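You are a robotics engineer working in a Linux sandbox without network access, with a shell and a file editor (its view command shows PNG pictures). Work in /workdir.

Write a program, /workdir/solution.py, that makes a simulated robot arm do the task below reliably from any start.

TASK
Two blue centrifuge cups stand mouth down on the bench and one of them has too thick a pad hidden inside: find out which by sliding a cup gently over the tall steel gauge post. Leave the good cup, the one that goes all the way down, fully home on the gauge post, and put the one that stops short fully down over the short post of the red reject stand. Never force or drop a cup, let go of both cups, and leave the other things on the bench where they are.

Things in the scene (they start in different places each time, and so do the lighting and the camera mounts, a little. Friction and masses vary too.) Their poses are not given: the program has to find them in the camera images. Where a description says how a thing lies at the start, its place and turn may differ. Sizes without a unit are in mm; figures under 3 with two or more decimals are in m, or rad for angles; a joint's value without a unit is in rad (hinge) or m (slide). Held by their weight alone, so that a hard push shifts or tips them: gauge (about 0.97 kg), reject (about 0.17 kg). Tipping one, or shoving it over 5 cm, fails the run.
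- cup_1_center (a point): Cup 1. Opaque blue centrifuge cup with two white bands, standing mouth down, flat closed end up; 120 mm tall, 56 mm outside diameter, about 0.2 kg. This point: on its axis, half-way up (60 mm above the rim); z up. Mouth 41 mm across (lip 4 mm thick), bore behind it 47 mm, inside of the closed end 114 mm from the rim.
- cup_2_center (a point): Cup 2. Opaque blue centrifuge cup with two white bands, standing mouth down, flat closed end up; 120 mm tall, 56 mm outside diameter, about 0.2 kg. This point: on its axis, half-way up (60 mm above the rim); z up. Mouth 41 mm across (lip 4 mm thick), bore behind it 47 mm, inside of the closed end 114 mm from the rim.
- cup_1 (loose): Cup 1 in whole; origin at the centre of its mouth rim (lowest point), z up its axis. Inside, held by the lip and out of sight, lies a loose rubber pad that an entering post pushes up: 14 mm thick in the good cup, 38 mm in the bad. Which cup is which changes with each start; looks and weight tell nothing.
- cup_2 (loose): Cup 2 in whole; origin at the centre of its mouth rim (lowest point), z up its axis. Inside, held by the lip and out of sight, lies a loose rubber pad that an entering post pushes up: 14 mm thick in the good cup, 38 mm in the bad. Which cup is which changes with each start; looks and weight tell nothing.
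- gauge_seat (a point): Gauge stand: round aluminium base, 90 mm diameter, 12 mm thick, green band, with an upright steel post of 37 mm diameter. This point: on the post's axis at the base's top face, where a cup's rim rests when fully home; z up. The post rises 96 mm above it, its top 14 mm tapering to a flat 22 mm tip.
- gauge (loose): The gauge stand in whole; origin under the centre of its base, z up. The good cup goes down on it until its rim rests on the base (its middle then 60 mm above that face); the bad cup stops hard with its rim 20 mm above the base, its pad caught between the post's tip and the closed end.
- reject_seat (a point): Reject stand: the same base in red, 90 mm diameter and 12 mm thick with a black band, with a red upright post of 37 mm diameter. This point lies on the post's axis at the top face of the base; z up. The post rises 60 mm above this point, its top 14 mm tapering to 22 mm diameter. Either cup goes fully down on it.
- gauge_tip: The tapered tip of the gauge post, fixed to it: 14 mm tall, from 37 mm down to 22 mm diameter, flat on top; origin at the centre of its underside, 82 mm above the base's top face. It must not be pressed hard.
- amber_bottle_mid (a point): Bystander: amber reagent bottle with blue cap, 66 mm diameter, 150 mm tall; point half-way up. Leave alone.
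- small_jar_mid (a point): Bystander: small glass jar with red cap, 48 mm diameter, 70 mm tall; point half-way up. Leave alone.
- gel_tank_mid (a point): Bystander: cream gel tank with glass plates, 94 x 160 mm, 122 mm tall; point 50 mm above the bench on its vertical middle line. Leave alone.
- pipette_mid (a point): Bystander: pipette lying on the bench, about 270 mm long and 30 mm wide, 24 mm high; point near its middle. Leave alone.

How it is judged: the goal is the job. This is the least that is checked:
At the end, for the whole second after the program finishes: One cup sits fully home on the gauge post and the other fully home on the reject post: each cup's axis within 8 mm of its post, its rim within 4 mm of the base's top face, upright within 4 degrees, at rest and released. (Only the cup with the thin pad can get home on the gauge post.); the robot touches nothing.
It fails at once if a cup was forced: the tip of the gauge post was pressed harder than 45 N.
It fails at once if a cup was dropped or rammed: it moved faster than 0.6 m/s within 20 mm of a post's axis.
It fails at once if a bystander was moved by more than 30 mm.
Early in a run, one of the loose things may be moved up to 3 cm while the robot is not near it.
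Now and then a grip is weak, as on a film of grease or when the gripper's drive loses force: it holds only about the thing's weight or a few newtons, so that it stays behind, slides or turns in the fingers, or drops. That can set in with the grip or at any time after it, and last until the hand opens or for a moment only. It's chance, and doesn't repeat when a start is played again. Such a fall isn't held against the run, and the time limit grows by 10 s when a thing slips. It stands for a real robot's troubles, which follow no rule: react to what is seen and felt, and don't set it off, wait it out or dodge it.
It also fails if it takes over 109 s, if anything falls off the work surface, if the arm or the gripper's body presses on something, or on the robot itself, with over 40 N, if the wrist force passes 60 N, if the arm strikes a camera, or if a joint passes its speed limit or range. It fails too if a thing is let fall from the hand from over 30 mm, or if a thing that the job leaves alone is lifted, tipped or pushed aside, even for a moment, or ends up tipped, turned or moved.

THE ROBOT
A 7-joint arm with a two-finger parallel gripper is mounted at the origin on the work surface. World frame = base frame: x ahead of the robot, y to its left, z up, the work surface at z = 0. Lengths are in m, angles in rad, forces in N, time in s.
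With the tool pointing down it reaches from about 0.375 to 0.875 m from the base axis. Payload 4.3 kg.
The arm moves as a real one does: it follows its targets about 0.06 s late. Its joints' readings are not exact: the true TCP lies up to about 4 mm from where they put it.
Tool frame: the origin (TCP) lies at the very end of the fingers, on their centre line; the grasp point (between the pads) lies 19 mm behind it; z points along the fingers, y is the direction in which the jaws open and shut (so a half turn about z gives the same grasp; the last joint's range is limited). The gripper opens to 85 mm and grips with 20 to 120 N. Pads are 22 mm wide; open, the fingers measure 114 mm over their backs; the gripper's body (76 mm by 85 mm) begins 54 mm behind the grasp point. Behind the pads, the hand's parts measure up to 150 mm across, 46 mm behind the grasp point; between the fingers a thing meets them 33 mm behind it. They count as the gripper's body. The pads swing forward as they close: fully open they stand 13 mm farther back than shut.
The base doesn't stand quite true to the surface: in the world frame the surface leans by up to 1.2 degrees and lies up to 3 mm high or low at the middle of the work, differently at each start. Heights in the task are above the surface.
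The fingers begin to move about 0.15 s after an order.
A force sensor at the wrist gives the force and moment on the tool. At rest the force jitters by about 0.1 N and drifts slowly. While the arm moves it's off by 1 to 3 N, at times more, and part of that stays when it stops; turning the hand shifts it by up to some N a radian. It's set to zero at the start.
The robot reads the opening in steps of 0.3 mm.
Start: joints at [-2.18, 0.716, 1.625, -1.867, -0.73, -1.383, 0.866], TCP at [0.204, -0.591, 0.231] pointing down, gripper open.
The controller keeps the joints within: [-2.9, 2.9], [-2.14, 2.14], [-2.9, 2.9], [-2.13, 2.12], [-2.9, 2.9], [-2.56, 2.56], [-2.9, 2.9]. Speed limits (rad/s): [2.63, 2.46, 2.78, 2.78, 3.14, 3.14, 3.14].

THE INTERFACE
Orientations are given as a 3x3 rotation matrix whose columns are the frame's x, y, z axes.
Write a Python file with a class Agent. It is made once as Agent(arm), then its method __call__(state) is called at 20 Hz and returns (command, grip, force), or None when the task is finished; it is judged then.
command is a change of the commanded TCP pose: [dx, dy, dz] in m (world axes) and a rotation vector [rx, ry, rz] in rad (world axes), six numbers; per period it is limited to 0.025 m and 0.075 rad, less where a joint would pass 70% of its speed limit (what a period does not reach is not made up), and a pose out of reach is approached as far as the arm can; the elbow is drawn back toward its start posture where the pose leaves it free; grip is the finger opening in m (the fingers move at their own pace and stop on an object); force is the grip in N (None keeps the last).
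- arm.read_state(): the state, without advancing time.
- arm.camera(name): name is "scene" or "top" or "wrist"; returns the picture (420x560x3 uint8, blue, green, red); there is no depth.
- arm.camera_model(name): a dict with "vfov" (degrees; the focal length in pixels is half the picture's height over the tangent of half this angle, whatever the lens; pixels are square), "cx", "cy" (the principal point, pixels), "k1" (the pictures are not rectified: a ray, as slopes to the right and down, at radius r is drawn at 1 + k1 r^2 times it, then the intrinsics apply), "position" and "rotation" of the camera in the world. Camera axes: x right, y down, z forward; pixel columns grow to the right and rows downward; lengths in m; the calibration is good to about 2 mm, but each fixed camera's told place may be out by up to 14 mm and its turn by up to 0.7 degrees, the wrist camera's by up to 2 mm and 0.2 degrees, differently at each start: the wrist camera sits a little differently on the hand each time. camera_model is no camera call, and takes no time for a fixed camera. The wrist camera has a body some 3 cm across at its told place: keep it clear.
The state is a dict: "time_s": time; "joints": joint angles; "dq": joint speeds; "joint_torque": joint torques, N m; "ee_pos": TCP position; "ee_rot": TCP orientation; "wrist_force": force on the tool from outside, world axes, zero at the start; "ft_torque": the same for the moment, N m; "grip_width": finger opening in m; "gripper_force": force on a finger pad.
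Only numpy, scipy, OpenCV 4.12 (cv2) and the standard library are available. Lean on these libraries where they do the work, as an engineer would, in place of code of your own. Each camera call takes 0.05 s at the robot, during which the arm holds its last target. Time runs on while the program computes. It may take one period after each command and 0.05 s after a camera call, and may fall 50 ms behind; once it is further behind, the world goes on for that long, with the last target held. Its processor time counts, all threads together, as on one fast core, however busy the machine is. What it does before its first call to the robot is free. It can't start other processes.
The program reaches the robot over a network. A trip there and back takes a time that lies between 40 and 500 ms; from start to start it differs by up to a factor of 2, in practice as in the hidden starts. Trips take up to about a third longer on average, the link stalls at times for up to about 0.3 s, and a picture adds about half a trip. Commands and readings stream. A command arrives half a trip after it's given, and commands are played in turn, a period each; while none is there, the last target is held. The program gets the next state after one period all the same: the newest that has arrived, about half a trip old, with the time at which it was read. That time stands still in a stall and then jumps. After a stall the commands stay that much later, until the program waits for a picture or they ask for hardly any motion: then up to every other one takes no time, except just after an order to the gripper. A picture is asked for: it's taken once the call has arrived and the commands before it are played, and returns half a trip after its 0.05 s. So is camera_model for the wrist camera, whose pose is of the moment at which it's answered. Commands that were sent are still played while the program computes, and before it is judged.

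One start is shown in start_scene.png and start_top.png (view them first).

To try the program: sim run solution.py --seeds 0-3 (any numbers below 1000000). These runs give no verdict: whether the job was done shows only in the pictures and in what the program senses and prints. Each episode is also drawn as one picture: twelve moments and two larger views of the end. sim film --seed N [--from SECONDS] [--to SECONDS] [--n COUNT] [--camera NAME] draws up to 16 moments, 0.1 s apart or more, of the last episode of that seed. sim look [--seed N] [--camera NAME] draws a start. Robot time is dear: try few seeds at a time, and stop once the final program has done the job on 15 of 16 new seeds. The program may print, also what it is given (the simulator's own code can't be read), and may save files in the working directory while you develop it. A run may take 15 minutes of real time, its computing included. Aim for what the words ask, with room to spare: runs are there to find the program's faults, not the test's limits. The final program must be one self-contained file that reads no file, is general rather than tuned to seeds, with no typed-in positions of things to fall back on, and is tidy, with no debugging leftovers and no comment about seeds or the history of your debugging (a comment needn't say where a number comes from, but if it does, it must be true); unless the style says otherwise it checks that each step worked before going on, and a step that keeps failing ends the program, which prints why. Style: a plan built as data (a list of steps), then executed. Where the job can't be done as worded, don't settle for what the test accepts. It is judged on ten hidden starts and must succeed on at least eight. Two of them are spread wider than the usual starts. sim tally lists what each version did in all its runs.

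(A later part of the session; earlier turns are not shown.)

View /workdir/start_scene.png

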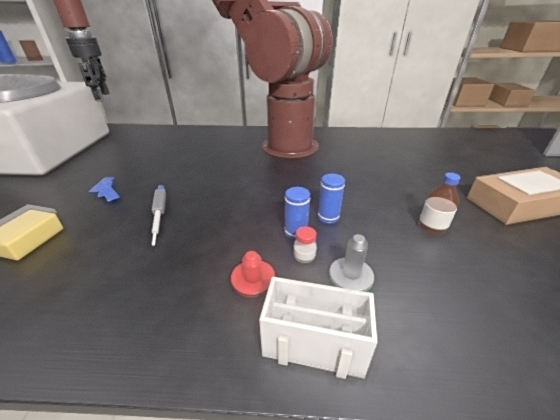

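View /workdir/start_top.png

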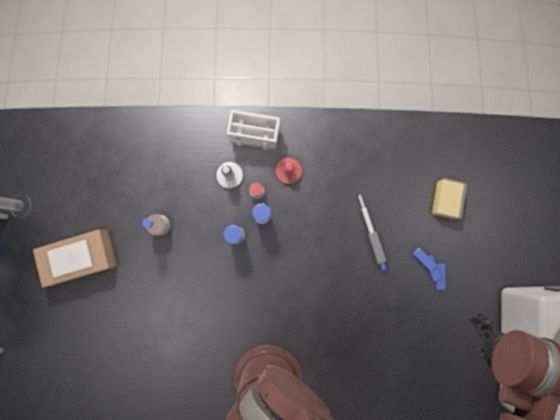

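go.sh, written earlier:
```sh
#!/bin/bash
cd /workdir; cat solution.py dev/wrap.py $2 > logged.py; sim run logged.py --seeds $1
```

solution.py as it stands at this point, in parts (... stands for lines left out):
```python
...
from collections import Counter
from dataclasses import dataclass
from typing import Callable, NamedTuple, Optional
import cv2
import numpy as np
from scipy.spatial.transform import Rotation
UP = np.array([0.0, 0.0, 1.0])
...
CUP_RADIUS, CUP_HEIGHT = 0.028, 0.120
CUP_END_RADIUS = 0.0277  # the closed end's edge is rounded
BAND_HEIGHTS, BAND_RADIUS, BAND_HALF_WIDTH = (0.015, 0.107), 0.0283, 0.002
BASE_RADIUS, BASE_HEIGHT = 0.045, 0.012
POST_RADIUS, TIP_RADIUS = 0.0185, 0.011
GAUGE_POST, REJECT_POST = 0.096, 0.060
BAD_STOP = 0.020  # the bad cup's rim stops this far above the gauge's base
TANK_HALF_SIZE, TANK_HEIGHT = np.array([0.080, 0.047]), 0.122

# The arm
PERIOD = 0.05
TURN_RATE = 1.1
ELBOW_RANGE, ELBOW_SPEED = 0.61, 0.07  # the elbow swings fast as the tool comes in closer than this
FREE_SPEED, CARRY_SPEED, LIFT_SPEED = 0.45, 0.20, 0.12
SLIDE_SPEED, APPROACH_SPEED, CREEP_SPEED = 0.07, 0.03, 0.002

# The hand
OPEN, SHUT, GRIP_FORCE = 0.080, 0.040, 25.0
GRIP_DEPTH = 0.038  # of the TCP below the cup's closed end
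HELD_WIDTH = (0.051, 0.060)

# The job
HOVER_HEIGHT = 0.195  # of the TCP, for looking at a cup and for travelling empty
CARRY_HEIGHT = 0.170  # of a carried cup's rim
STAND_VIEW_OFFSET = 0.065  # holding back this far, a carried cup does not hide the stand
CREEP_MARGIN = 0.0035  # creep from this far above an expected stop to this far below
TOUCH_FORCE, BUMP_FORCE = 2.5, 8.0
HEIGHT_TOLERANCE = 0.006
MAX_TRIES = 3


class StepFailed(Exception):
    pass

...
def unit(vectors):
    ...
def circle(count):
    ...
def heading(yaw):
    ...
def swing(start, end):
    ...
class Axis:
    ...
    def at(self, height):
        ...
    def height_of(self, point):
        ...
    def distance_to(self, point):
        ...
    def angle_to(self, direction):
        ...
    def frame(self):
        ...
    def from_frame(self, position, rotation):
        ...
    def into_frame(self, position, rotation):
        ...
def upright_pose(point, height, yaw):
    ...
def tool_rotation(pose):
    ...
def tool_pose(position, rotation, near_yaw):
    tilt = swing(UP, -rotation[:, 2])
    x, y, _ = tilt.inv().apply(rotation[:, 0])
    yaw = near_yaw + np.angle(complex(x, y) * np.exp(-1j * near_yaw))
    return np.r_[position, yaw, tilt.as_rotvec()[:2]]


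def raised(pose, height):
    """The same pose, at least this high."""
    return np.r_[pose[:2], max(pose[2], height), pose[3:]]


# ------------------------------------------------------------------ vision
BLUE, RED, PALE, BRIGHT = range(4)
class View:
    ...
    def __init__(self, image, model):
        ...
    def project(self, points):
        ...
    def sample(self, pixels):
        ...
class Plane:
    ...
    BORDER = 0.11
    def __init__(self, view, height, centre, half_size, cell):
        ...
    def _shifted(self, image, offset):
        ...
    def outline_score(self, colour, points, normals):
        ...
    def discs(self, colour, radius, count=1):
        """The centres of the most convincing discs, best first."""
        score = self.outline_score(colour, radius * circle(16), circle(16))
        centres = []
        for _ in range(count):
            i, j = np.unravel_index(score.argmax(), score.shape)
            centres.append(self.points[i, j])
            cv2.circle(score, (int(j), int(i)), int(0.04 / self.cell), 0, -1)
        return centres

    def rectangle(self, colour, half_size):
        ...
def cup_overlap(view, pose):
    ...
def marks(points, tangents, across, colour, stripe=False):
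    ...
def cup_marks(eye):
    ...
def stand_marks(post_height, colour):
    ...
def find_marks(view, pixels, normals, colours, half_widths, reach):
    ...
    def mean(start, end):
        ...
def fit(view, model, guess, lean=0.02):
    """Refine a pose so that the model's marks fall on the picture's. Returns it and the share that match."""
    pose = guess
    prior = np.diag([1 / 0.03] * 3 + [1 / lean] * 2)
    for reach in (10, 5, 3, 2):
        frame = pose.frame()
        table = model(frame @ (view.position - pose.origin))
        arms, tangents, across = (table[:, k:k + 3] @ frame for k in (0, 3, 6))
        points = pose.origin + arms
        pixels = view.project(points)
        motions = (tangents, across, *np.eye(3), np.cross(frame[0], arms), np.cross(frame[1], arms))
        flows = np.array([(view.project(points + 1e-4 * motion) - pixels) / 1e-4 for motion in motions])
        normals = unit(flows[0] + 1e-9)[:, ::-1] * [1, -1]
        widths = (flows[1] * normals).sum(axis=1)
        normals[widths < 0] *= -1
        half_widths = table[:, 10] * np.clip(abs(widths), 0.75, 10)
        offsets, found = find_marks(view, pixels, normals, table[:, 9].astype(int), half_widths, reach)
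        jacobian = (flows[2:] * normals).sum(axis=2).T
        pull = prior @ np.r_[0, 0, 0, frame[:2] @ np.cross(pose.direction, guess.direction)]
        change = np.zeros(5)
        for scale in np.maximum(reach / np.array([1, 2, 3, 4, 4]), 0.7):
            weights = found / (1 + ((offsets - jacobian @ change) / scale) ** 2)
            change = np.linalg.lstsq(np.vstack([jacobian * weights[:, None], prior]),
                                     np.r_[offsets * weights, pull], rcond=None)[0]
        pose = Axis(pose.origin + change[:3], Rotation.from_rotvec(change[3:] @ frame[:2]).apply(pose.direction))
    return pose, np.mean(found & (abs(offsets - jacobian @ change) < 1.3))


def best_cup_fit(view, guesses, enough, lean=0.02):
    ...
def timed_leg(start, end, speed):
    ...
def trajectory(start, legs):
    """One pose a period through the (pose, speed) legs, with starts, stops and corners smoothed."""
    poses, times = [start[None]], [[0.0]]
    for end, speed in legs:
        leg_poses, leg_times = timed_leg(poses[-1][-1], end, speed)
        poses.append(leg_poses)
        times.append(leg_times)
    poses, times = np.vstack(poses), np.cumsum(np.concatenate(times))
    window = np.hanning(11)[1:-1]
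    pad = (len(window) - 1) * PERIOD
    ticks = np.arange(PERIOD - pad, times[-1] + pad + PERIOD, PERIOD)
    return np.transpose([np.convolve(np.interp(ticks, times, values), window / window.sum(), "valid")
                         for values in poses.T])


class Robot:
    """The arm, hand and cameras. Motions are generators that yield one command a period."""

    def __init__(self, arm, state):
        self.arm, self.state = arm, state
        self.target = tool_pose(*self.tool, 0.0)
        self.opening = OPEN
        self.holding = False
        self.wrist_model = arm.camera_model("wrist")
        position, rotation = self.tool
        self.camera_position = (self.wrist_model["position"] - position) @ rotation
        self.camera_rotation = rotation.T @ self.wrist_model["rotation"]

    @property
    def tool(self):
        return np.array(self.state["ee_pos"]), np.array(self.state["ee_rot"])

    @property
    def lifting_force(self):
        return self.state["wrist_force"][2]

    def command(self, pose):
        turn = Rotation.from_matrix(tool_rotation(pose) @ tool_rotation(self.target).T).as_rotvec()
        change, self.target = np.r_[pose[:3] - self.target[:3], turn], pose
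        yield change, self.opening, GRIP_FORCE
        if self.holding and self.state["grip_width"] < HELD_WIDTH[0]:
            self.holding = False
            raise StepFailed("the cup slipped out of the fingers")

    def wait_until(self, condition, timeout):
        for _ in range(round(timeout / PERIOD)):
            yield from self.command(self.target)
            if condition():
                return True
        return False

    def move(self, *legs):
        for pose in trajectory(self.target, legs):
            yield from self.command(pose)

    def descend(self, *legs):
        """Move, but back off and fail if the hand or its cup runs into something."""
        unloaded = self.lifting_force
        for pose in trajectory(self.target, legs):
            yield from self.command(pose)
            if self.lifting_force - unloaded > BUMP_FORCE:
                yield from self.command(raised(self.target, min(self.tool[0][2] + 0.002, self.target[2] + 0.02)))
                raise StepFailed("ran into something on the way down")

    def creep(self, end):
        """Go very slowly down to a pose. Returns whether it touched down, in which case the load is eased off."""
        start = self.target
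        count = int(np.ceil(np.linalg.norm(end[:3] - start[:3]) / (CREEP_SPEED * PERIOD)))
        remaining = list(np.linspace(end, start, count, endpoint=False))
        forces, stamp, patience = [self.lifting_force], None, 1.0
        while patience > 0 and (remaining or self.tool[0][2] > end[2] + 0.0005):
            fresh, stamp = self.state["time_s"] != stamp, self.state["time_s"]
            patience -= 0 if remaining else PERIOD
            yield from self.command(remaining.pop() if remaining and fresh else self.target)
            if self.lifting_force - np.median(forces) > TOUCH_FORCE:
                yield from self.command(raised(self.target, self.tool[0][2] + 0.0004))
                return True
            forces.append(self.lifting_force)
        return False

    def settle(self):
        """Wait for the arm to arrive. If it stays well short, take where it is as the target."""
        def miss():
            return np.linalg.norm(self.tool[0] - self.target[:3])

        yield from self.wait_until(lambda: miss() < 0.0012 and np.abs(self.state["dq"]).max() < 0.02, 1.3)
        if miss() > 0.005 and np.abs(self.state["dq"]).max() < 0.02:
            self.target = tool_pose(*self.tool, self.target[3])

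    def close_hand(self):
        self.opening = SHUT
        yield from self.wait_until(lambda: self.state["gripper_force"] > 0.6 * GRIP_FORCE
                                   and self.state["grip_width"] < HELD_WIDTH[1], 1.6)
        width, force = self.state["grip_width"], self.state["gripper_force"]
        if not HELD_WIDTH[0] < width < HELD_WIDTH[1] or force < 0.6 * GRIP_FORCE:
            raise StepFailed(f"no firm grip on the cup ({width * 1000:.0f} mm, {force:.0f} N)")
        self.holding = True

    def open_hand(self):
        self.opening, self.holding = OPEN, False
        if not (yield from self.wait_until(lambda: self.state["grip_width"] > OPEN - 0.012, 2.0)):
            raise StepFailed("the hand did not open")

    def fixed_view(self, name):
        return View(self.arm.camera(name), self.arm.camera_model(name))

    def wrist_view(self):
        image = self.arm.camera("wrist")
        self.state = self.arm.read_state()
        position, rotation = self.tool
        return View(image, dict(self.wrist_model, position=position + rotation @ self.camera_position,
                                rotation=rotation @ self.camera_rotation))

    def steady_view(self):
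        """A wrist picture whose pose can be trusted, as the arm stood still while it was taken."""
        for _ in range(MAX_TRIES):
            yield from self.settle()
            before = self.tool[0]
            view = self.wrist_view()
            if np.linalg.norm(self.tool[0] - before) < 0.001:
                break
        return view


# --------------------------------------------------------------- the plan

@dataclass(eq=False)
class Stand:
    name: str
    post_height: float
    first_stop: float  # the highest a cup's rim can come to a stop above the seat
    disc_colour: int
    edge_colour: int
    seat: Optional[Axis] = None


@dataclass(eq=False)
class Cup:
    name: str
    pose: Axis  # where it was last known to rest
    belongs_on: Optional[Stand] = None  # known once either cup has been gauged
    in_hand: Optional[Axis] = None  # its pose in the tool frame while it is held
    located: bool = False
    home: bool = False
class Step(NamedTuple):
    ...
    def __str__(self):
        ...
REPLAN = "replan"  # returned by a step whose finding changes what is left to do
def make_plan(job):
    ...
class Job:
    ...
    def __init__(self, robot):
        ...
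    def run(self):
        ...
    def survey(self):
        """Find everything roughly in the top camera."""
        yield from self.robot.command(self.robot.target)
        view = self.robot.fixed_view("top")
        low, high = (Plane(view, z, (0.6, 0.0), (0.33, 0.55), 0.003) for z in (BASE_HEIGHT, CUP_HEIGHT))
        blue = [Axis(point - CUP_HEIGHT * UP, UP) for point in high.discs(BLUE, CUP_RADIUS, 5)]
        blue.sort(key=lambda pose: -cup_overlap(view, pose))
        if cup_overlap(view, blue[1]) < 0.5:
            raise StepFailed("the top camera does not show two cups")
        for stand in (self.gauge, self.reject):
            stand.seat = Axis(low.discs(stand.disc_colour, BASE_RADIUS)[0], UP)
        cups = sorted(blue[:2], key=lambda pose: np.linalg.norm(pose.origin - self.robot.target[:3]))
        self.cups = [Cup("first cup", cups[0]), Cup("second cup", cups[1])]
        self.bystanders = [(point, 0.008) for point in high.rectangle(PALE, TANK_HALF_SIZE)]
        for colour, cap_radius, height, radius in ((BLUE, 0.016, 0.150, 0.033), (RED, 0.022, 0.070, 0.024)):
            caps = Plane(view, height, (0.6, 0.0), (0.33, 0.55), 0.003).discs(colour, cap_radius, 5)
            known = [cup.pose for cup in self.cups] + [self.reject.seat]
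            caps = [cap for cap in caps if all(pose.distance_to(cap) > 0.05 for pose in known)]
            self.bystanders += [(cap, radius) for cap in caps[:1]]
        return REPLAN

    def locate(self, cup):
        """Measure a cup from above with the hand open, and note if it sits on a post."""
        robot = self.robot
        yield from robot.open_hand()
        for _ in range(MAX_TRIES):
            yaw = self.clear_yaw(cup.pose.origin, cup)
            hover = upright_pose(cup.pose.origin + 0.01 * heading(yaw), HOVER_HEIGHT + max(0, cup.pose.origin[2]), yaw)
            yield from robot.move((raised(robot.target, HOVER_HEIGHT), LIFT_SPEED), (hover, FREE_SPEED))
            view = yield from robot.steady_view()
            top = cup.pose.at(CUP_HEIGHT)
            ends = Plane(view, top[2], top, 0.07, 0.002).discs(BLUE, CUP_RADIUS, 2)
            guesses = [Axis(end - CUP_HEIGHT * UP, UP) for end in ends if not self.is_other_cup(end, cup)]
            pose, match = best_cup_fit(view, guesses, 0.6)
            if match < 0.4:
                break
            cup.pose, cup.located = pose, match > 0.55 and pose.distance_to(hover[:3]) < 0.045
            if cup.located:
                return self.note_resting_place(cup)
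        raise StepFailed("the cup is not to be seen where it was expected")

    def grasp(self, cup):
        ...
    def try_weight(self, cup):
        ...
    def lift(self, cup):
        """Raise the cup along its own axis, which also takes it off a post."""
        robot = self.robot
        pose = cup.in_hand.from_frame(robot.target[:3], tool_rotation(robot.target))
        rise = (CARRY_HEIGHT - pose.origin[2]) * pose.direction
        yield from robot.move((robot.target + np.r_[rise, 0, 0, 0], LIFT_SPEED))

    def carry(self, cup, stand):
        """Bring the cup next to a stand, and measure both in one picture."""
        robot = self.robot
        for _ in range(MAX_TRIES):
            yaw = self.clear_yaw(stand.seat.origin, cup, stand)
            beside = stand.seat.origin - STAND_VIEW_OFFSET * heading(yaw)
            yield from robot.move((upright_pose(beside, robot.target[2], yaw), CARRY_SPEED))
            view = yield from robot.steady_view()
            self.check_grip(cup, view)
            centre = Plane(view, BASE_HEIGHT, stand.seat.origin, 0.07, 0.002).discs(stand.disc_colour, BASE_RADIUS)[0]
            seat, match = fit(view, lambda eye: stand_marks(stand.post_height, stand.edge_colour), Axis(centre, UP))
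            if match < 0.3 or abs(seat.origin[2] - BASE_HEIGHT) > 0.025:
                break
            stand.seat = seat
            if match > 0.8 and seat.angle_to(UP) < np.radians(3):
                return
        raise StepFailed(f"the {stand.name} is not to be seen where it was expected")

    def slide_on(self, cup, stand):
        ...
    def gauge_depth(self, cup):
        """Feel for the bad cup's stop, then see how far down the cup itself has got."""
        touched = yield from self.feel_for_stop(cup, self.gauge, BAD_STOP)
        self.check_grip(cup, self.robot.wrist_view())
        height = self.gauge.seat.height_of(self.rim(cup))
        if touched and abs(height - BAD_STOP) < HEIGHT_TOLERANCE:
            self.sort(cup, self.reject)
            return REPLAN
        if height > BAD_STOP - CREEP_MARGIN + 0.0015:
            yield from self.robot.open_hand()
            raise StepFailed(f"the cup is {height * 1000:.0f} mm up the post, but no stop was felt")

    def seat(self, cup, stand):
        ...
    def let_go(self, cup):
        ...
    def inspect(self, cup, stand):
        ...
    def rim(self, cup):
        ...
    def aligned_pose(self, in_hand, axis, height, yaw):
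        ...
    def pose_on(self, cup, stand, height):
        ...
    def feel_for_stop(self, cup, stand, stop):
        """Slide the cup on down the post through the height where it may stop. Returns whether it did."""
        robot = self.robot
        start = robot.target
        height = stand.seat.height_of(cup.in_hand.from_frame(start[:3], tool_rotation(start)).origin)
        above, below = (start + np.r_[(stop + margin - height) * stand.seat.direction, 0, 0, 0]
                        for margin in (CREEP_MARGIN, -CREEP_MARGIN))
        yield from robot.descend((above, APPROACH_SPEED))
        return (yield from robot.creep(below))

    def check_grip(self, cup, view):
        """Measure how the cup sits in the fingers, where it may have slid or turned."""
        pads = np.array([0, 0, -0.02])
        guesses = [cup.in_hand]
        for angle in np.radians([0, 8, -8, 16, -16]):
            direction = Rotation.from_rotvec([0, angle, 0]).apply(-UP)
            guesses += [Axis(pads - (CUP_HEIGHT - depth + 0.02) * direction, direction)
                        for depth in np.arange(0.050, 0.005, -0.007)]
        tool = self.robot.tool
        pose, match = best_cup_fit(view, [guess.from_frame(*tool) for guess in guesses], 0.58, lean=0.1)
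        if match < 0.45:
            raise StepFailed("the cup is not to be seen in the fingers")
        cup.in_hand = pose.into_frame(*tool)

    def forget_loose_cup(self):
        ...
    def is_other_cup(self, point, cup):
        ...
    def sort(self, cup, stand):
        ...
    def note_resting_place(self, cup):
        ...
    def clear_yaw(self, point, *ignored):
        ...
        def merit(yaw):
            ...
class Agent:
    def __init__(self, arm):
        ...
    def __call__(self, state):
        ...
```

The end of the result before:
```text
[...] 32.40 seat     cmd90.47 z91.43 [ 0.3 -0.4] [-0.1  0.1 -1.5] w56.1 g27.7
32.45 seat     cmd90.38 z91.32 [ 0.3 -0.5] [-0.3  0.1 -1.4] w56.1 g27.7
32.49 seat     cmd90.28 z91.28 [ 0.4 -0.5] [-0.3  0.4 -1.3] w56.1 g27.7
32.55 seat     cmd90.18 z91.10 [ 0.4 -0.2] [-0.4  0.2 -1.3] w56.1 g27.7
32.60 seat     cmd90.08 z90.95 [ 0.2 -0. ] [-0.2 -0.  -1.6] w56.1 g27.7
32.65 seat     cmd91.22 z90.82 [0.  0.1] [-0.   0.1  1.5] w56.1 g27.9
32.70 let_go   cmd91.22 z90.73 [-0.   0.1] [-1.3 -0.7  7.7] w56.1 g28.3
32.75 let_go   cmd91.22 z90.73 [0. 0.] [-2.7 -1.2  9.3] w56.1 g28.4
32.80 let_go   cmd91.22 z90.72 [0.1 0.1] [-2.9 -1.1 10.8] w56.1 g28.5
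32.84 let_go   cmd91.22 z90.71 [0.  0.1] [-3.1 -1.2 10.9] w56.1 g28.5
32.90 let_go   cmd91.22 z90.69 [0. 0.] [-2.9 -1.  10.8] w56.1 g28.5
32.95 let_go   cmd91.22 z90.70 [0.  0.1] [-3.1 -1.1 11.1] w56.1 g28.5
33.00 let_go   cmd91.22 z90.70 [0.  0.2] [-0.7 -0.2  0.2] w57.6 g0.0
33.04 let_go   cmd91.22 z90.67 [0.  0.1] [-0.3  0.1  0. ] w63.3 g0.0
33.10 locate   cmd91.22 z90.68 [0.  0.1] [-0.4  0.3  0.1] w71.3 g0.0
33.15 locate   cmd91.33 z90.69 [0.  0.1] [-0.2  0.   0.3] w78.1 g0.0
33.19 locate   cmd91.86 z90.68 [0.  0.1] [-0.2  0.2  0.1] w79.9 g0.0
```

```bash
cd /workdir/dev; cat > ov.py <<'E'
import sys; sys.path.insert(0,'/workdir')
import solution as S, pickle
from solution import *
np.set_printoptions(precision=1,suppress=True,linewidth=170)
def overlay(im,m,model,g,lean=.1,Z=2):
    v=View(im,m); rec={}; fm=S.find_marks
    def spy(view,px,n,*a):
        r=fm(view,px,n,*a); rec.update(px=px,n=n,off=r[0],f=r[1]); return r
    S.find_marks=spy; p,q=S.fit(v,model,g,lean); S.find_marks=fm
    o=cv2.resize(im,None,fx=Z,fy=Z,interpolation=cv2.INTER_CUBIC)
    for a,off,f in zip(rec['px'],rec['off'],rec['f']):
        cv2.circle(o,tuple(((a+.5)*Z).astype(int).tolist()),2,((0,255,0) if abs(off)<1.3 else (0,255,255)) if f else (0,0,255),-1)
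    return p,q,o
if __name__=='__main__':
    out=[]
    for r in sys.argv[1:]:
        L=pickle.load(open(f'runs/{r}.pkl','rb'))
        for tag,im,m,st in [s for s in L['shots'] if s[0] in('carry','slide_on','gauge_depth')][-4:]:
            T=st['ee_pos'],st['ee_rot']; p,q,o=overlay(im,m,cup_marks,Axis(np.array([0,0,.082]),-UP).from_frame(*T)); print(tag,p.into_frame(*T).origin*1000,q); out.append(o[300:,480:960])
    cv2.imwrite('../m1.png',np.vstack([np.hstack(out[k:k+4]) for k in range(0,len(out),4)]))
E
python3 ov.py 8115190681 8120830471
```

View /workdir/m1.png

```text
slide_on [-1.  -0.3 82. ] 0.7203389830508474
carry [-0.3 -0.4 81.3] 0.6610169491525424
slide_on [-0.4 -0.5 81.4] 0.6016949152542372
gauge_depth [-0.2 -0.4 81.4] 0.6610169491525424
slide_on [ 0.4 -2.  81.6] 0.5714285714285714
carry [ 0.4 -2.1 82.2] 0.5
slide_on [ 0.4 -1.8 82.3] 0.4915254237288136
gauge_depth [ 0.5 -2.1 82.4] 0.559322033898305
```

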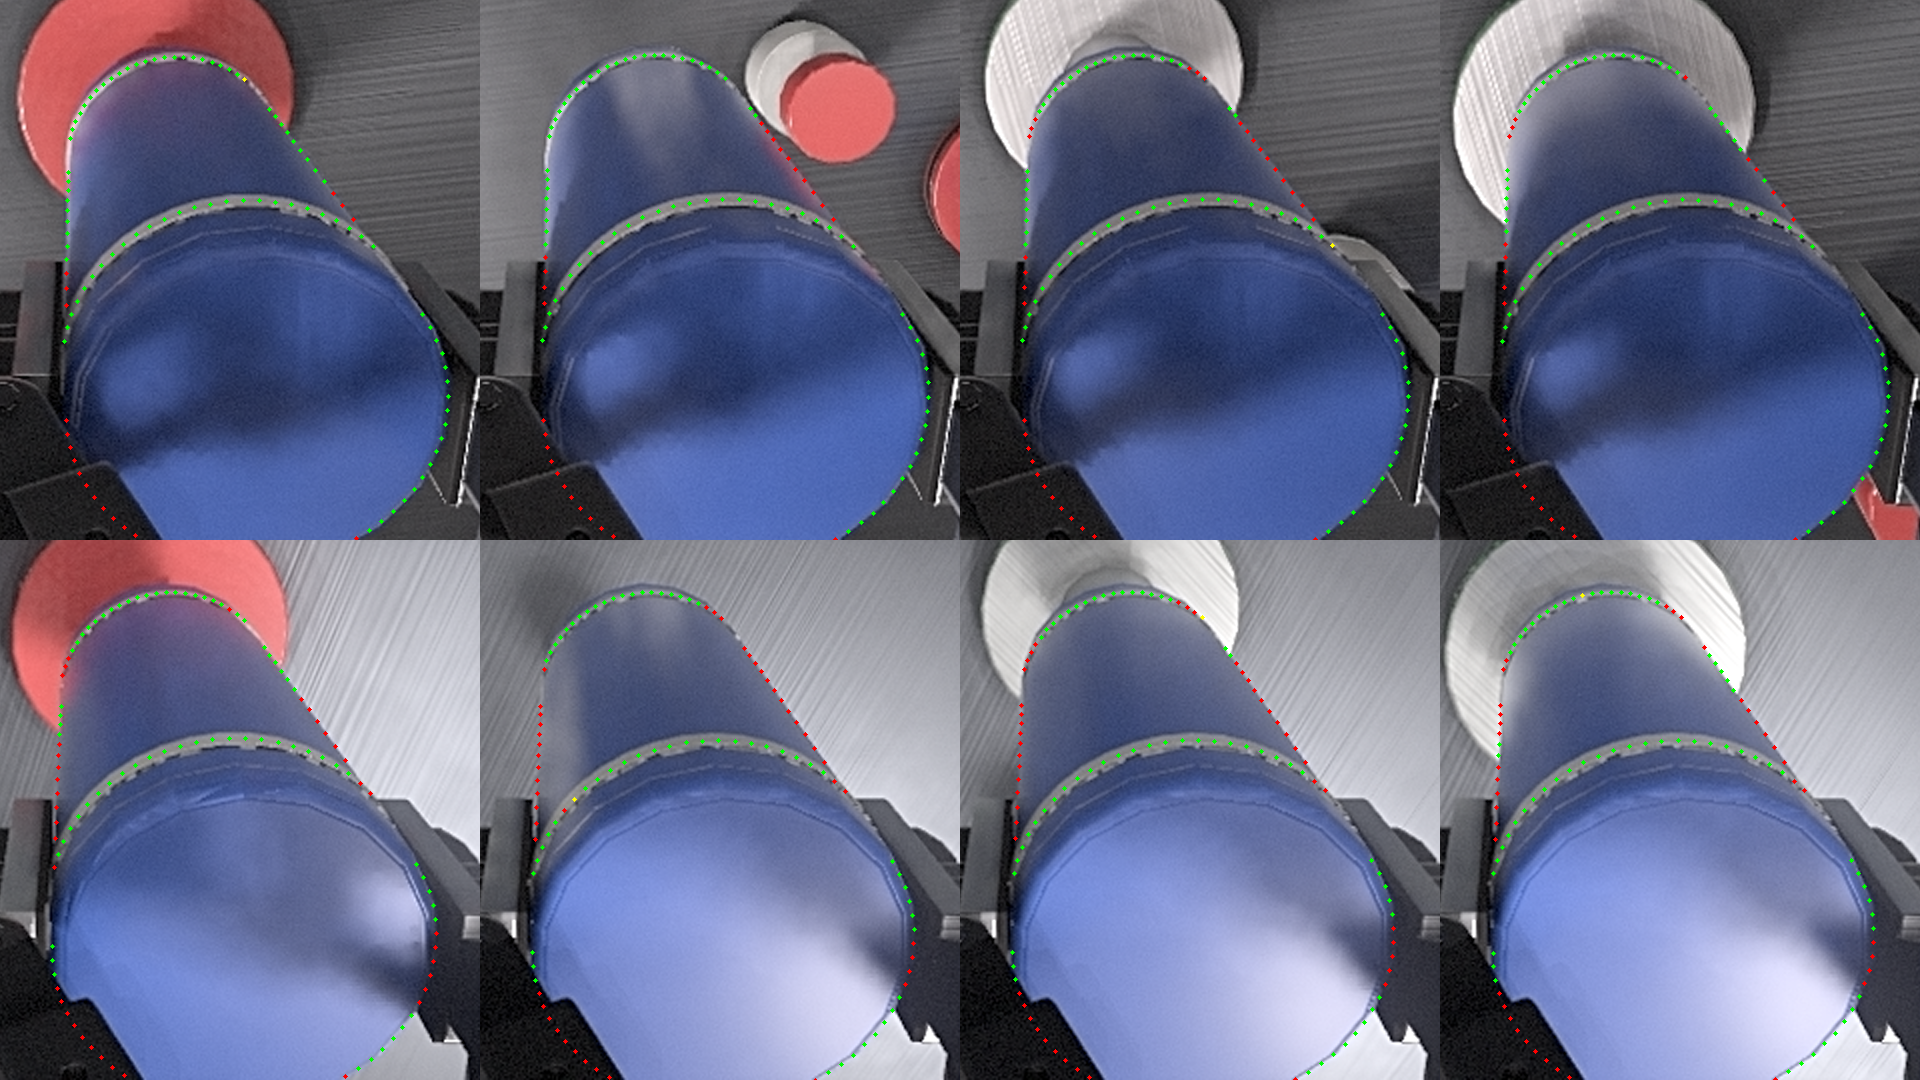

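```bash
cd /workdir; cat > dev/ed.py <<'E'
def edit(*pairs,fn='/workdir/solution.py'):
    s=open(fn).read()
    for a,b in pairs:
        assert s.count(a)==1,(s.count(a),a)
        s=s.replace(a,b)
    open(fn,'w').write(s)
def between(a,b,fn='/workdir/solution.py'):
    s=open(fn).read(); i=s.index(a); return s[i:s.index(b,i)]
E
cd dev; python3 - <<'E'
from ed import *
edit(
("SLIDE_SPEED, APPROACH_SPEED, CREEP_SPEED = 0.07, 0.03, 0.002\n",
 "SLIDE_SPEED, APPROACH_SPEED = 0.07, 0.03\nARM_STIFFNESS = 13000.0  # N m/rad about the shoulder, measured by pressing a cup down\nREACTION_TIME = 0.15  # on top of the network's round trip\n"),
("CREEP_MARGIN = 0.0035  # creep from this far above an expected stop to this far below\nTOUCH_FORCE, BUMP_FORCE = 2.5, 8.0\n",
 "SEEN_MARGIN, FELT_MARGIN = 0.0022, 0.0010  # doubt in a stand's height when only seen, and once touched\nTOUCH_FORCE, PRESS_FORCE, BUMP_FORCE = 2.0, 20.0, 8.0\n"),
("    return pose, np.mean(found & (abs(offsets - jacobian @ change) < 1.3))",
 "    matched = found & (abs(offsets - jacobian @ change) < 1.3)\n    return pose, np.average(matched, weights=1 + 2 * table[:, 10])  # stripes stand up to glare better than edges"),
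("        self.holding = False\n        self.wrist_model","        self.holding = False\n        self.round_trips = []\n        self.wrist_model"),
(between("    def creep(self, end):","    def settle("),
'''    def creep(self, expected, direction, margin):
        """Feel the way down from two margins above an expected stop to two below, slowest within one.

        The speed is such that no more than PRESS_FORCE builds up before the arm can react.
        Returns whether it touched down, in which case the load is eased off again.
        """
        stiffness = ARM_STIFFNESS / (expected[:2] @ expected[:2])
        speed = PRESS_FORCE / stiffness / (np.median(self.round_trips) + REACTION_TIME)
        height, poses = 2 * margin, []
        while height > -2 * margin:
            height -= PERIOD * speed * max(1, abs(height) / margin) ** 2
            poses.append(shifted(expected, height * direction))
        forces, stamp, patience = [self.lifting_force], None, 1.0
        while poses or (patience > 0 and self.tool[0][2] > self.target[2] + 0.0008):
            fresh, stamp = self.state["time_s"] != stamp, self.state["time_s"]
            patience -= 0 if poses else PERIOD
            yield from self.command(poses.pop(0) if poses and fresh else self.target)
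            if self.lifting_force - np.median(forces) > TOUCH_FORCE:
                yield from self.command(raised(self.target, self.tool[0][2] + 0.0012))
                return True
            forces.append(self.lifting_force)
        return False

'''),
('''        image = self.arm.camera("wrist")
        self.state = self.arm.read_state()
''','''        asked = self.state["time_s"]
        image = self.arm.camera("wrist")
        self.state = self.arm.read_state()
        self.round_trips.append((self.state["time_s"] - asked - PERIOD) / 1.5)
'''),
("def raised(pose, height):","def shifted(pose, offset):\n    return np.r_[pose[:3] + offset, pose[3:]]\n\n\ndef raised(pose, height):"),
("    seat: Optional[Axis] = None\n","    seat: Optional[Axis] = None\n    measured: bool = False  # by the wrist camera\n    felt_height: Optional[float] = None  # of the seat\n"),
("    located: bool = False\n","    measured: bool = False  # by the wrist camera\n    located: bool = False  # measured, and not touched since\n"),
('''        rise = (CARRY_HEIGHT - pose.origin[2]) * pose.direction
        yield from robot.move((robot.target + np.r_[rise, 0, 0, 0], LIFT_SPEED))''',
'''        rise = (CARRY_HEIGHT - pose.origin[2]) * pose.direction
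        yield from robot.move((shifted(robot.target, 0.06 * rise), 0.02), (shifted(robot.target, rise), LIFT_SPEED))'''),
('''            stand.seat = seat
''','''            self.correct_survey(stand, seat.origin - stand.seat.origin)
            stand.seat = seat
'''),
('''            if match > 0.8 and seat.angle_to(UP) < np.radians(3):
''','''            if match > 0.8 and seat.angle_to(UP) < np.radians(3):
                if stand.felt_height is not None:
                    seat.origin[2] = stand.felt_height
'''),
('''            cup.pose, cup.located = pose, match''','''            self.correct_survey(cup, pose.origin - cup.pose.origin)
            cup.pose, cup.located = pose, match'''),
("        if height > BAD_STOP - CREEP_MARGIN + 0.0015:","        if height > BAD_STOP - self.margin(self.gauge):"),
('''            self.sort(cup, self.reject)
            return REPLAN
''','''            self.gauge.felt_height = self.rim(cup)[2] - BAD_STOP
            self.sort(cup, self.reject)
            return REPLAN
'''),
(between("        above, below = (start","    def check_grip"),
'''        expected, margin = shifted(start, (stop - height) * stand.seat.direction), self.margin(stand)
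        yield from robot.descend((shifted(expected, 2 * margin * stand.seat.direction), APPROACH_SPEED))
        return (yield from robot.creep(expected, stand.seat.direction, margin))

    def margin(self, stand):
        return SEEN_MARGIN if stand.felt_height is None else FELT_MARGIN

    def correct_survey(self, thing, error):
        """Part of a thing's first close-up correction is the top camera's error, which all the others share."""
        if thing.measured:
            return
        thing.measured = True
        points = [point for point, _ in self.bystanders]
        points += [cup.pose.origin for cup in self.cups if not cup.measured]
        points += [stand.seat.origin for stand in (self.gauge, self.reject) if not stand.measured]
        for point in points:
            point[:2] += error[:2] / 2

'''),
("centres.append(self.points[i, j])","centres.append(self.points[i, j].copy())"),
("cup_overlap(view, blue[1]) < 0.5","cup_overlap(view, blue[1]) < 0.55"),
)
E
cd ..; dev/go.sh 2-5
```

```text
seed 2: ran (55.33 s, 0.08 s of it while the program computed)
  peaks (forces smoothed over 0.04 s; joint_speed as a share of its limit): {'wrist_N': 22.37, 'joint_speed': 0.53}
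  printed:
      0.0 survey      Fz   0.0..  0.0 Fxy  0.0 | 
      0.1 locate      Fz  -1.6..  1.0 Fxy  2.9 | [485.4 -39.   -5. ][-0.3 -0.3]q0.98
    /workdir/dev/runs/8487847059.pkl
      4.2 grasp       Fz  -1.3..  3.3 Fxy  1.6 | hand[-0.6 -0.6 81.2][0.1 0.2]q0.87
      6.9 try_weight  Fz  -3.1.. 10.5 Fxy  2.8 | hand[-0.5 -0.6 81.3][0.1 0.2]q0.85
      7.8 lift        Fz  -3.6.. -1.8 Fxy  1.2 | 
     10.0 carry       Fz  -3.9.. -1.4 Fxy  1.5 | hand[-0.3 -0.5 81.4][-0.   0.2]q0.83 [516.9 169.5  13.1][-0.3 -0.5]q1.00
     13.4 slide_on    Fz  -3.4.. -1.3 Fxy  1.4 | hand[-0.5 -0.7 81.3][0.1 0.3]q0.84
     16.1 gauge_depth Fz  -2.8.. -1.2 Fxy  2.4 | TOUCH=False gau err=-4.0 hand[-0.3 -0.6 81.3][0.  0.2]q0.85
     23.3 seat        Fz  -2.5..  2.6 Fxy  1.0 | TOUCH=True gau err=-1.9
     28.5 let_go      Fz  -0.0.. 14.6 Fxy  3.9 | 
     28.9 locate      Fz  -0.9..  1.0 Fxy  1.4 | [516.9 168.2  10.3][-0.3 -0.3]q0.90
     28.9 inspect     Fz  -0.9..  1.0 Fxy  1.4 | [516.9 168.2  10.3][-0.3 -0.3]q0.90
     31.9 locate      Fz  -1.0..  0.8 Fxy  2.8 | [639.9 195.5  -0.6][-0.3 -0.5]q0.94
     34.3 grasp       Fz  -0.9..  1.0 Fxy  1.0 | hand[ 0.5 -0.1 81.6][ 0.3 -0.2]q0.83
     37.0 try_weight  Fz  -2.3.. 26.1 Fxy  5.0 | hand[ 0.6  0.  81.9][ 0.2 -0.3]q0.82
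     37.9 lift        Fz  -3.2.. -1.1 Fxy  0.9 | 
     40.1 carry       Fz  -3.2.. -1.2 Fxy  1.4 | hand[ 0.7  0.1 81.9][ 0.1 -0.3]q0.80 [ 609.  -190.5    7.7][-0.1 -0.4]q1.00
     43.2 slide_on    Fz  -3.0.. -1.1 Fxy  1.6 | hand[ 0.6  0.  81.8][ 0.2 -0.3]q0.85
     46.1 seat        Fz  -2.4..  1.6 Fxy  1.1 | TOUCH=True rej err=-0.7
     50.4 let_go      Fz  -0.1.. 11.2 Fxy  3.5 | 
     50.8 locate      Fz  -0.8..  0.9 Fxy  1.0 | [ 609.3 -191.4    6.2][-0.2 -0.4]q1.00
     50.8 inspect     Fz  -0.8..  0.9 Fxy  1.0 | [ 609.3 -191.4    6.2][-0.2 -0.4]q1.00
    Done: the good cup is home on the gauge and the bad cup on the reject stand.
seed 3: ran (60.51 s, 0.08 s of it while the program computed)
  peaks (forces smoothed over 0.04 s; joint_speed as a share of its limit): {'wrist_N': 13.21, 'joint_speed': 0.5}
  printed:
      0.0 survey      Fz   0.0..  0.0 Fxy  0.0 | 
      0.1 locate      Fz  -1.6..  0.9 Fxy  2.1 | [ 392.2 -173.9   -9.4][-1.2 -0.1]q0.97
    /workdir/dev/runs/8488335613.pkl
      3.8 grasp       Fz  -1.0..  0.2 Fxy  1.1 | hand[-0.7 -1.  82. ][0.2 0.4]q0.83
      6.2 try_weight  Fz  -3.1.. 15.4 Fxy  4.5 | hand[-0.6 -1.1 81.9][0.2 0.4]q0.81
      7.1 lift        Fz  -3.6.. -2.0 Fxy  1.3 | 
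      9.3 carry       Fz  -3.9.. -2.0 Fxy  2.1 | hand[-0.4 -1.  81.9][0.1 0.4]q0.72 [509.8 -89.8   6.6][-1.1 -0.1]q1.00
     12.3 slide_on    Fz  -3.8.. -1.3 Fxy  1.4 | hand[-0.3 -1.2 81.9][0.1 0.5]q0.78
     15.1 gauge_depth Fz  -3.1.. -0.1 Fxy  2.0 | TOUCH=True gau err=-0.3 hand[ 0.1 -1.2 81.8][-0.1  0.5]q0.81
     20.0 lift        Fz  -3.5..  5.2 Fxy  3.0 | 
     22.0 carry       Fz  -3.5.. -1.8 Fxy  1.7 | hand[ 0.  -0.8 81.9][-0.   0.3]q0.77 [595.2 113.1   9.5][-1.3 -0.2]q1.00
     25.3 slide_on    Fz  -4.0.. -1.8 Fxy  1.1 | hand[-0.  -0.8 81.9][-0.   0.3]q0.83
     28.1 seat        Fz  -2.8..  0.7 Fxy  0.9 | TOUCH=True rej err=-0.5
     32.2 let_go      Fz  -2.3.. 10.8 Fxy  4.6 | 
     32.6 locate      Fz  -1.6..  0.6 Fxy  1.2 | [594.9 112.9   7.8][-1.2 -0. ]q0.95
     32.6 inspect     Fz  -1.6..  0.6 Fxy  1.2 | [594.9 112.9   7.8][-1.2 -0. ]q0.95
     35.5 locate      Fz  -0.7..  0.5 Fxy  1.7 | [433.2  29.4  -6.3][-1.1 -0.3]q0.95
     38.6 grasp       Fz  -0.8..  1.0 Fxy  0.9 | hand[-0.8 -0.9 82.3][0.1 0.3]q0.85
     41.0 try_weight  Fz  -2.8.. 15.9 Fxy  4.1 | hand[-0.8 -1.  82.3][0.1 0.2]q0.87
     41.9 lift        Fz  -3.4.. -1.4 Fxy  1.0 | 
     44.2 carry       Fz  -2.9.. -1.6 Fxy  1.6 | hand[-0.4 -0.9 82.3][-0.1  0.2]q0.78 [510.1 -89.8   7.1][-1.1 -0.1]q1.00
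     46.6 slide_on    Fz  -3.1.. -1.3 Fxy  1.0 | hand[-0.4 -1.1 82.3][-0.2  0.3]q0.78
     49.3 gauge_depth Fz  -2.2.. -0.9 Fxy  2.4 | TOUCH=False gau err=-1.5 hand[-0.2 -0.8 82.7][-0.3  0.2]q0.83
     53.6 seat        Fz  -2.1..  2.0 Fxy  1.1 | TOUCH=True gau err=0.3
     55.8 let_go      Fz  -1.4..  9.2 Fxy  2.7 | 
     56.2 locate      Fz  -1.0..  0.5 Fxy  1.2 | [508.9 -90.5   5.9][-1.  -0.1]q0.88
     56.2 inspect     Fz  -1.0..  0.5 Fxy  1.2 | [508.9 -90.5   5.9][-1.  -0.1]q0.88
    Done: the good cup is home on the gauge and the bad cup on the reject stand.
seed 4: ran (48.8 s, 0.13 s of it while the program computed)
  peaks (forces smoothed over 0.04 s; joint_speed as a share of its limit): {'wrist_N': 35.83, 'joint_speed': 0.58}
  printed:
      0.0 survey      Fz   0.0..  0.0 Fxy  0.0 | 
      0.1 locate      Fz  -2.1..  1.4 Fxy  2.3 | [515.5  46.7  -0.6][0.6 0.1]q0.95
    /workdir/dev/runs/8489807283.pkl
      4.5 grasp       Fz  -0.8..  6.0 Fxy  1.5 | hand[-1.9 -0.3 82.6][-0.1  0. ]q0.76
      6.8 try_weight  Fz  -2.7.. -2.1 Fxy  1.6 | hand[-1.9 -0.5 82.7][-0.1  0.1]q0.74
      7.8 lift        Fz  -3.6.. -1.5 Fxy  1.3 | 
      9.9 carry       Fz  -3.4.. -1.3 Fxy  1.8 | hand[-1.6 -0.5 83.3][-0.3  0.2]q0.75 [704.4  75.7  11.6][0.5 0.4]q0.97
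     12.6 slide_on    Fz  -3.3.. -0.9 Fxy  1.3 | hand[-1.4 -0.5 82.5][-0.2 -0. ]q0.68
     15.3 gauge_depth Fz  -2.3.. -1.2 Fxy  1.2 | TOUCH=False gau err=-3.8 hand[-1.1 -0.8 82.4][-0.4  0.1]q0.70
     20.2 seat        Fz  -2.2..  1.1 Fxy  0.9 | TOUCH=True gau err=-2.6
     23.8 let_go      Fz  -0.5.. 37.3 Fxy  7.7 | 
     24.2 locate      Fz  -0.9..  0.9 Fxy  1.2 | [704.7  75.5   8.1][0.7 0.1]q0.73
     24.2 inspect     Fz  -0.9..  0.9 Fxy  1.2 | [704.7  75.5   8.1][0.7 0.1]q0.73
     26.9 locate      Fz  -1.3..  0.8 Fxy  2.4 | [646.3 257.7  -2.5][0.7 0.2]q0.95
     29.0 grasp       Fz  -0.5..  0.8 Fxy  1.6 | hand[ 0.3 -0.8 81.1][-0.3  0.1]q0.82
     31.4 try_weight  Fz  -3.1.. 23.6 Fxy  3.0 | hand[ 0.4 -0.9 81.1][-0.3  0.2]q0.83
     32.4 lift        Fz  -2.9.. -1.0 Fxy  1.2 | 
     34.6 carry       Fz  -3.1.. -0.9 Fxy  1.8 | hand[ 0.3 -0.9 81.6][-0.3  0.3]q0.81 [ 633.4 -110.5   10.5][0.9 0.4]q1.00
     37.7 slide_on    Fz  -2.9.. -1.0 Fxy  1.2 | hand[ 0.3 -1.  81.6][-0.4  0.3]q0.83
     40.6 seat        Fz  -2.2..  2.2 Fxy  1.1 | TOUCH=True rej err=0.1
     44.2 let_go      Fz   0.1.. 10.2 Fxy  2.2 | 
     44.7 locate      Fz  -0.9..  1.1 Fxy  1.1 | [ 633.6 -111.1    9.5][0.7 0.4]q0.99
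     44.7 inspect     Fz  -0.9..  1.1 Fxy  1.1 | [ 633.6 -111.1    9.5][0.7 0.4]q0.99
    Done: the good cup is home on the gauge and the bad cup on the reject stand.
seed 5: ran (64.11 s, 0.11 s of it while the program computed)
  peaks (forces smoothed over 0.04 s; joint_speed as a share of its limit): {'wrist_N': 12.83, 'joint_speed': 0.5}
  printed:
      0.0 survey      Fz   0.0..  0.0 Fxy  0.0 | 
      0.1 locate      Fz  -1.1..  0.9 Fxy  3.1 | [ 592.3 -177.    -8.1][ 0.1 -0.5]q0.90
      3.7 grasp       Fz  -0.9..  1.0 Fxy  1.2 | hand[ 0.  -0.3 81.1][-0.2  0.3]q0.81
    /workdir/dev/runs/8491786507.pkl
      6.2 try_weight  Fz  -2.6.. 20.0 Fxy  1.7 | hand[ 0.2 -0.6 80.8][-0.2  0.4]q0.80
      7.2 lift        Fz  -3.6.. -1.6 Fxy  1.0 | 
      9.5 carry       Fz  -3.0.. -1.4 Fxy  1.6 | hand[ 0.2 -0.7 80.9][-0.1  0.4]q0.81 [563.3 -93.1   7.9][-0.1 -0.8]q0.90
     12.9 slide_on    Fz  -3.1.. -0.9 Fxy  1.4 | hand[ 0.4 -0.8 81.1][-0.3  0.6]q0.69
     16.0 gauge_depth Fz  -2.5..  1.5 Fxy  2.2 | TOUCH=True gau err=-1.9 hand[ 0.7 -0.7 81. ][-0.5  0.5]q0.72
     22.2 lift        Fz  -3.3.. 13.1 Fxy  3.9 | 
     24.1 carry       Fz  -3.0.. -1.3 Fxy  1.4 | hand[ 0.4 -0.6 80.5][-0.1  0.3]q0.73 [636.2 136.8  11.8][ 0.1 -1.1]q0.93
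     27.7 slide_on    Fz  -2.9.. -1.4 Fxy  1.3 | hand[ 0.1 -0.6 80.9][-0.   0.4]q0.72
     30.5 seat        Fz  -2.4..  2.0 Fxy  1.2 | TOUCH=True rej err=-1.4
     35.2 let_go      Fz  -1.9..  9.9 Fxy  1.8 | 
     35.7 locate      Fz  -0.9..  1.1 Fxy  1.0 | [636.4 137.3   9.9][-0.2 -0.8]q0.87
     35.7 inspect     Fz  -0.9..  1.1 Fxy  1.0 | [636.4 137.3   9.9][-0.2 -0.8]q0.87
     38.4 locate      Fz  -0.9..  1.2 Fxy  2.3 | [493.4  85.9  -1.8][-0.  -0.9]q0.89
     41.4 grasp       Fz  -1.1..  1.3 Fxy  1.3 | hand[-0.5 -0.4 82.3][-0.   0.2]q0.82
     43.9 try_weight  Fz  -3.0.. 19.7 Fxy  3.1 | hand[-0.5 -0.4 82.3][-0.1  0.2]q0.82
     44.9 lift        Fz  -3.3.. -2.0 Fxy  1.2 | 
     47.1 carry       Fz  -2.9.. -1.7 Fxy  1.6 | hand[-0.5 -0.4 82.5][-0.1  0.2]q0.76 [562.7 -93.2   8.8][-0.1 -0.7]q1.00
     49.8 slide_on    Fz  -3.3.. -1.0 Fxy  1.4 | hand[-0.2 -0.6 82.3][-0.2  0.3]q0.68
     52.7 gauge_depth Fz  -2.6.. -0.5 Fxy  2.3 | TOUCH=False gau err=-1.5 hand[-0.2 -0.6 82.6][-0.3  0.3]q0.74
     57.4 seat        Fz  -2.3..  0.4 Fxy  0.6 | TOUCH=True gau err=0.9
     59.2 let_go      Fz   0.7.. 12.2 Fxy  2.5 | 
     59.7 locate      Fz  -0.4..  1.3 Fxy  0.9 | [562.6 -93.6   7. ][ 0.  -0.9]q0.69
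     59.7 inspect     Fz  -0.4..  1.3 Fxy  0.9 | [562.6 -93.6   7. ][ 0.  -0.9]q0.69
    Done: the good cup is home on the gauge and the bad cup on the reject stand.
seed 2 drawn, picture: /workdir/pics/film_11_2.png
seed 3 drawn, picture: /workdir/pics/film_11_3.png
seed 4 drawn, picture: /workdir/pics/film_11_4.png
seed 5 drawn, picture: /workdir/pics/film_11_5.png
4 run
```

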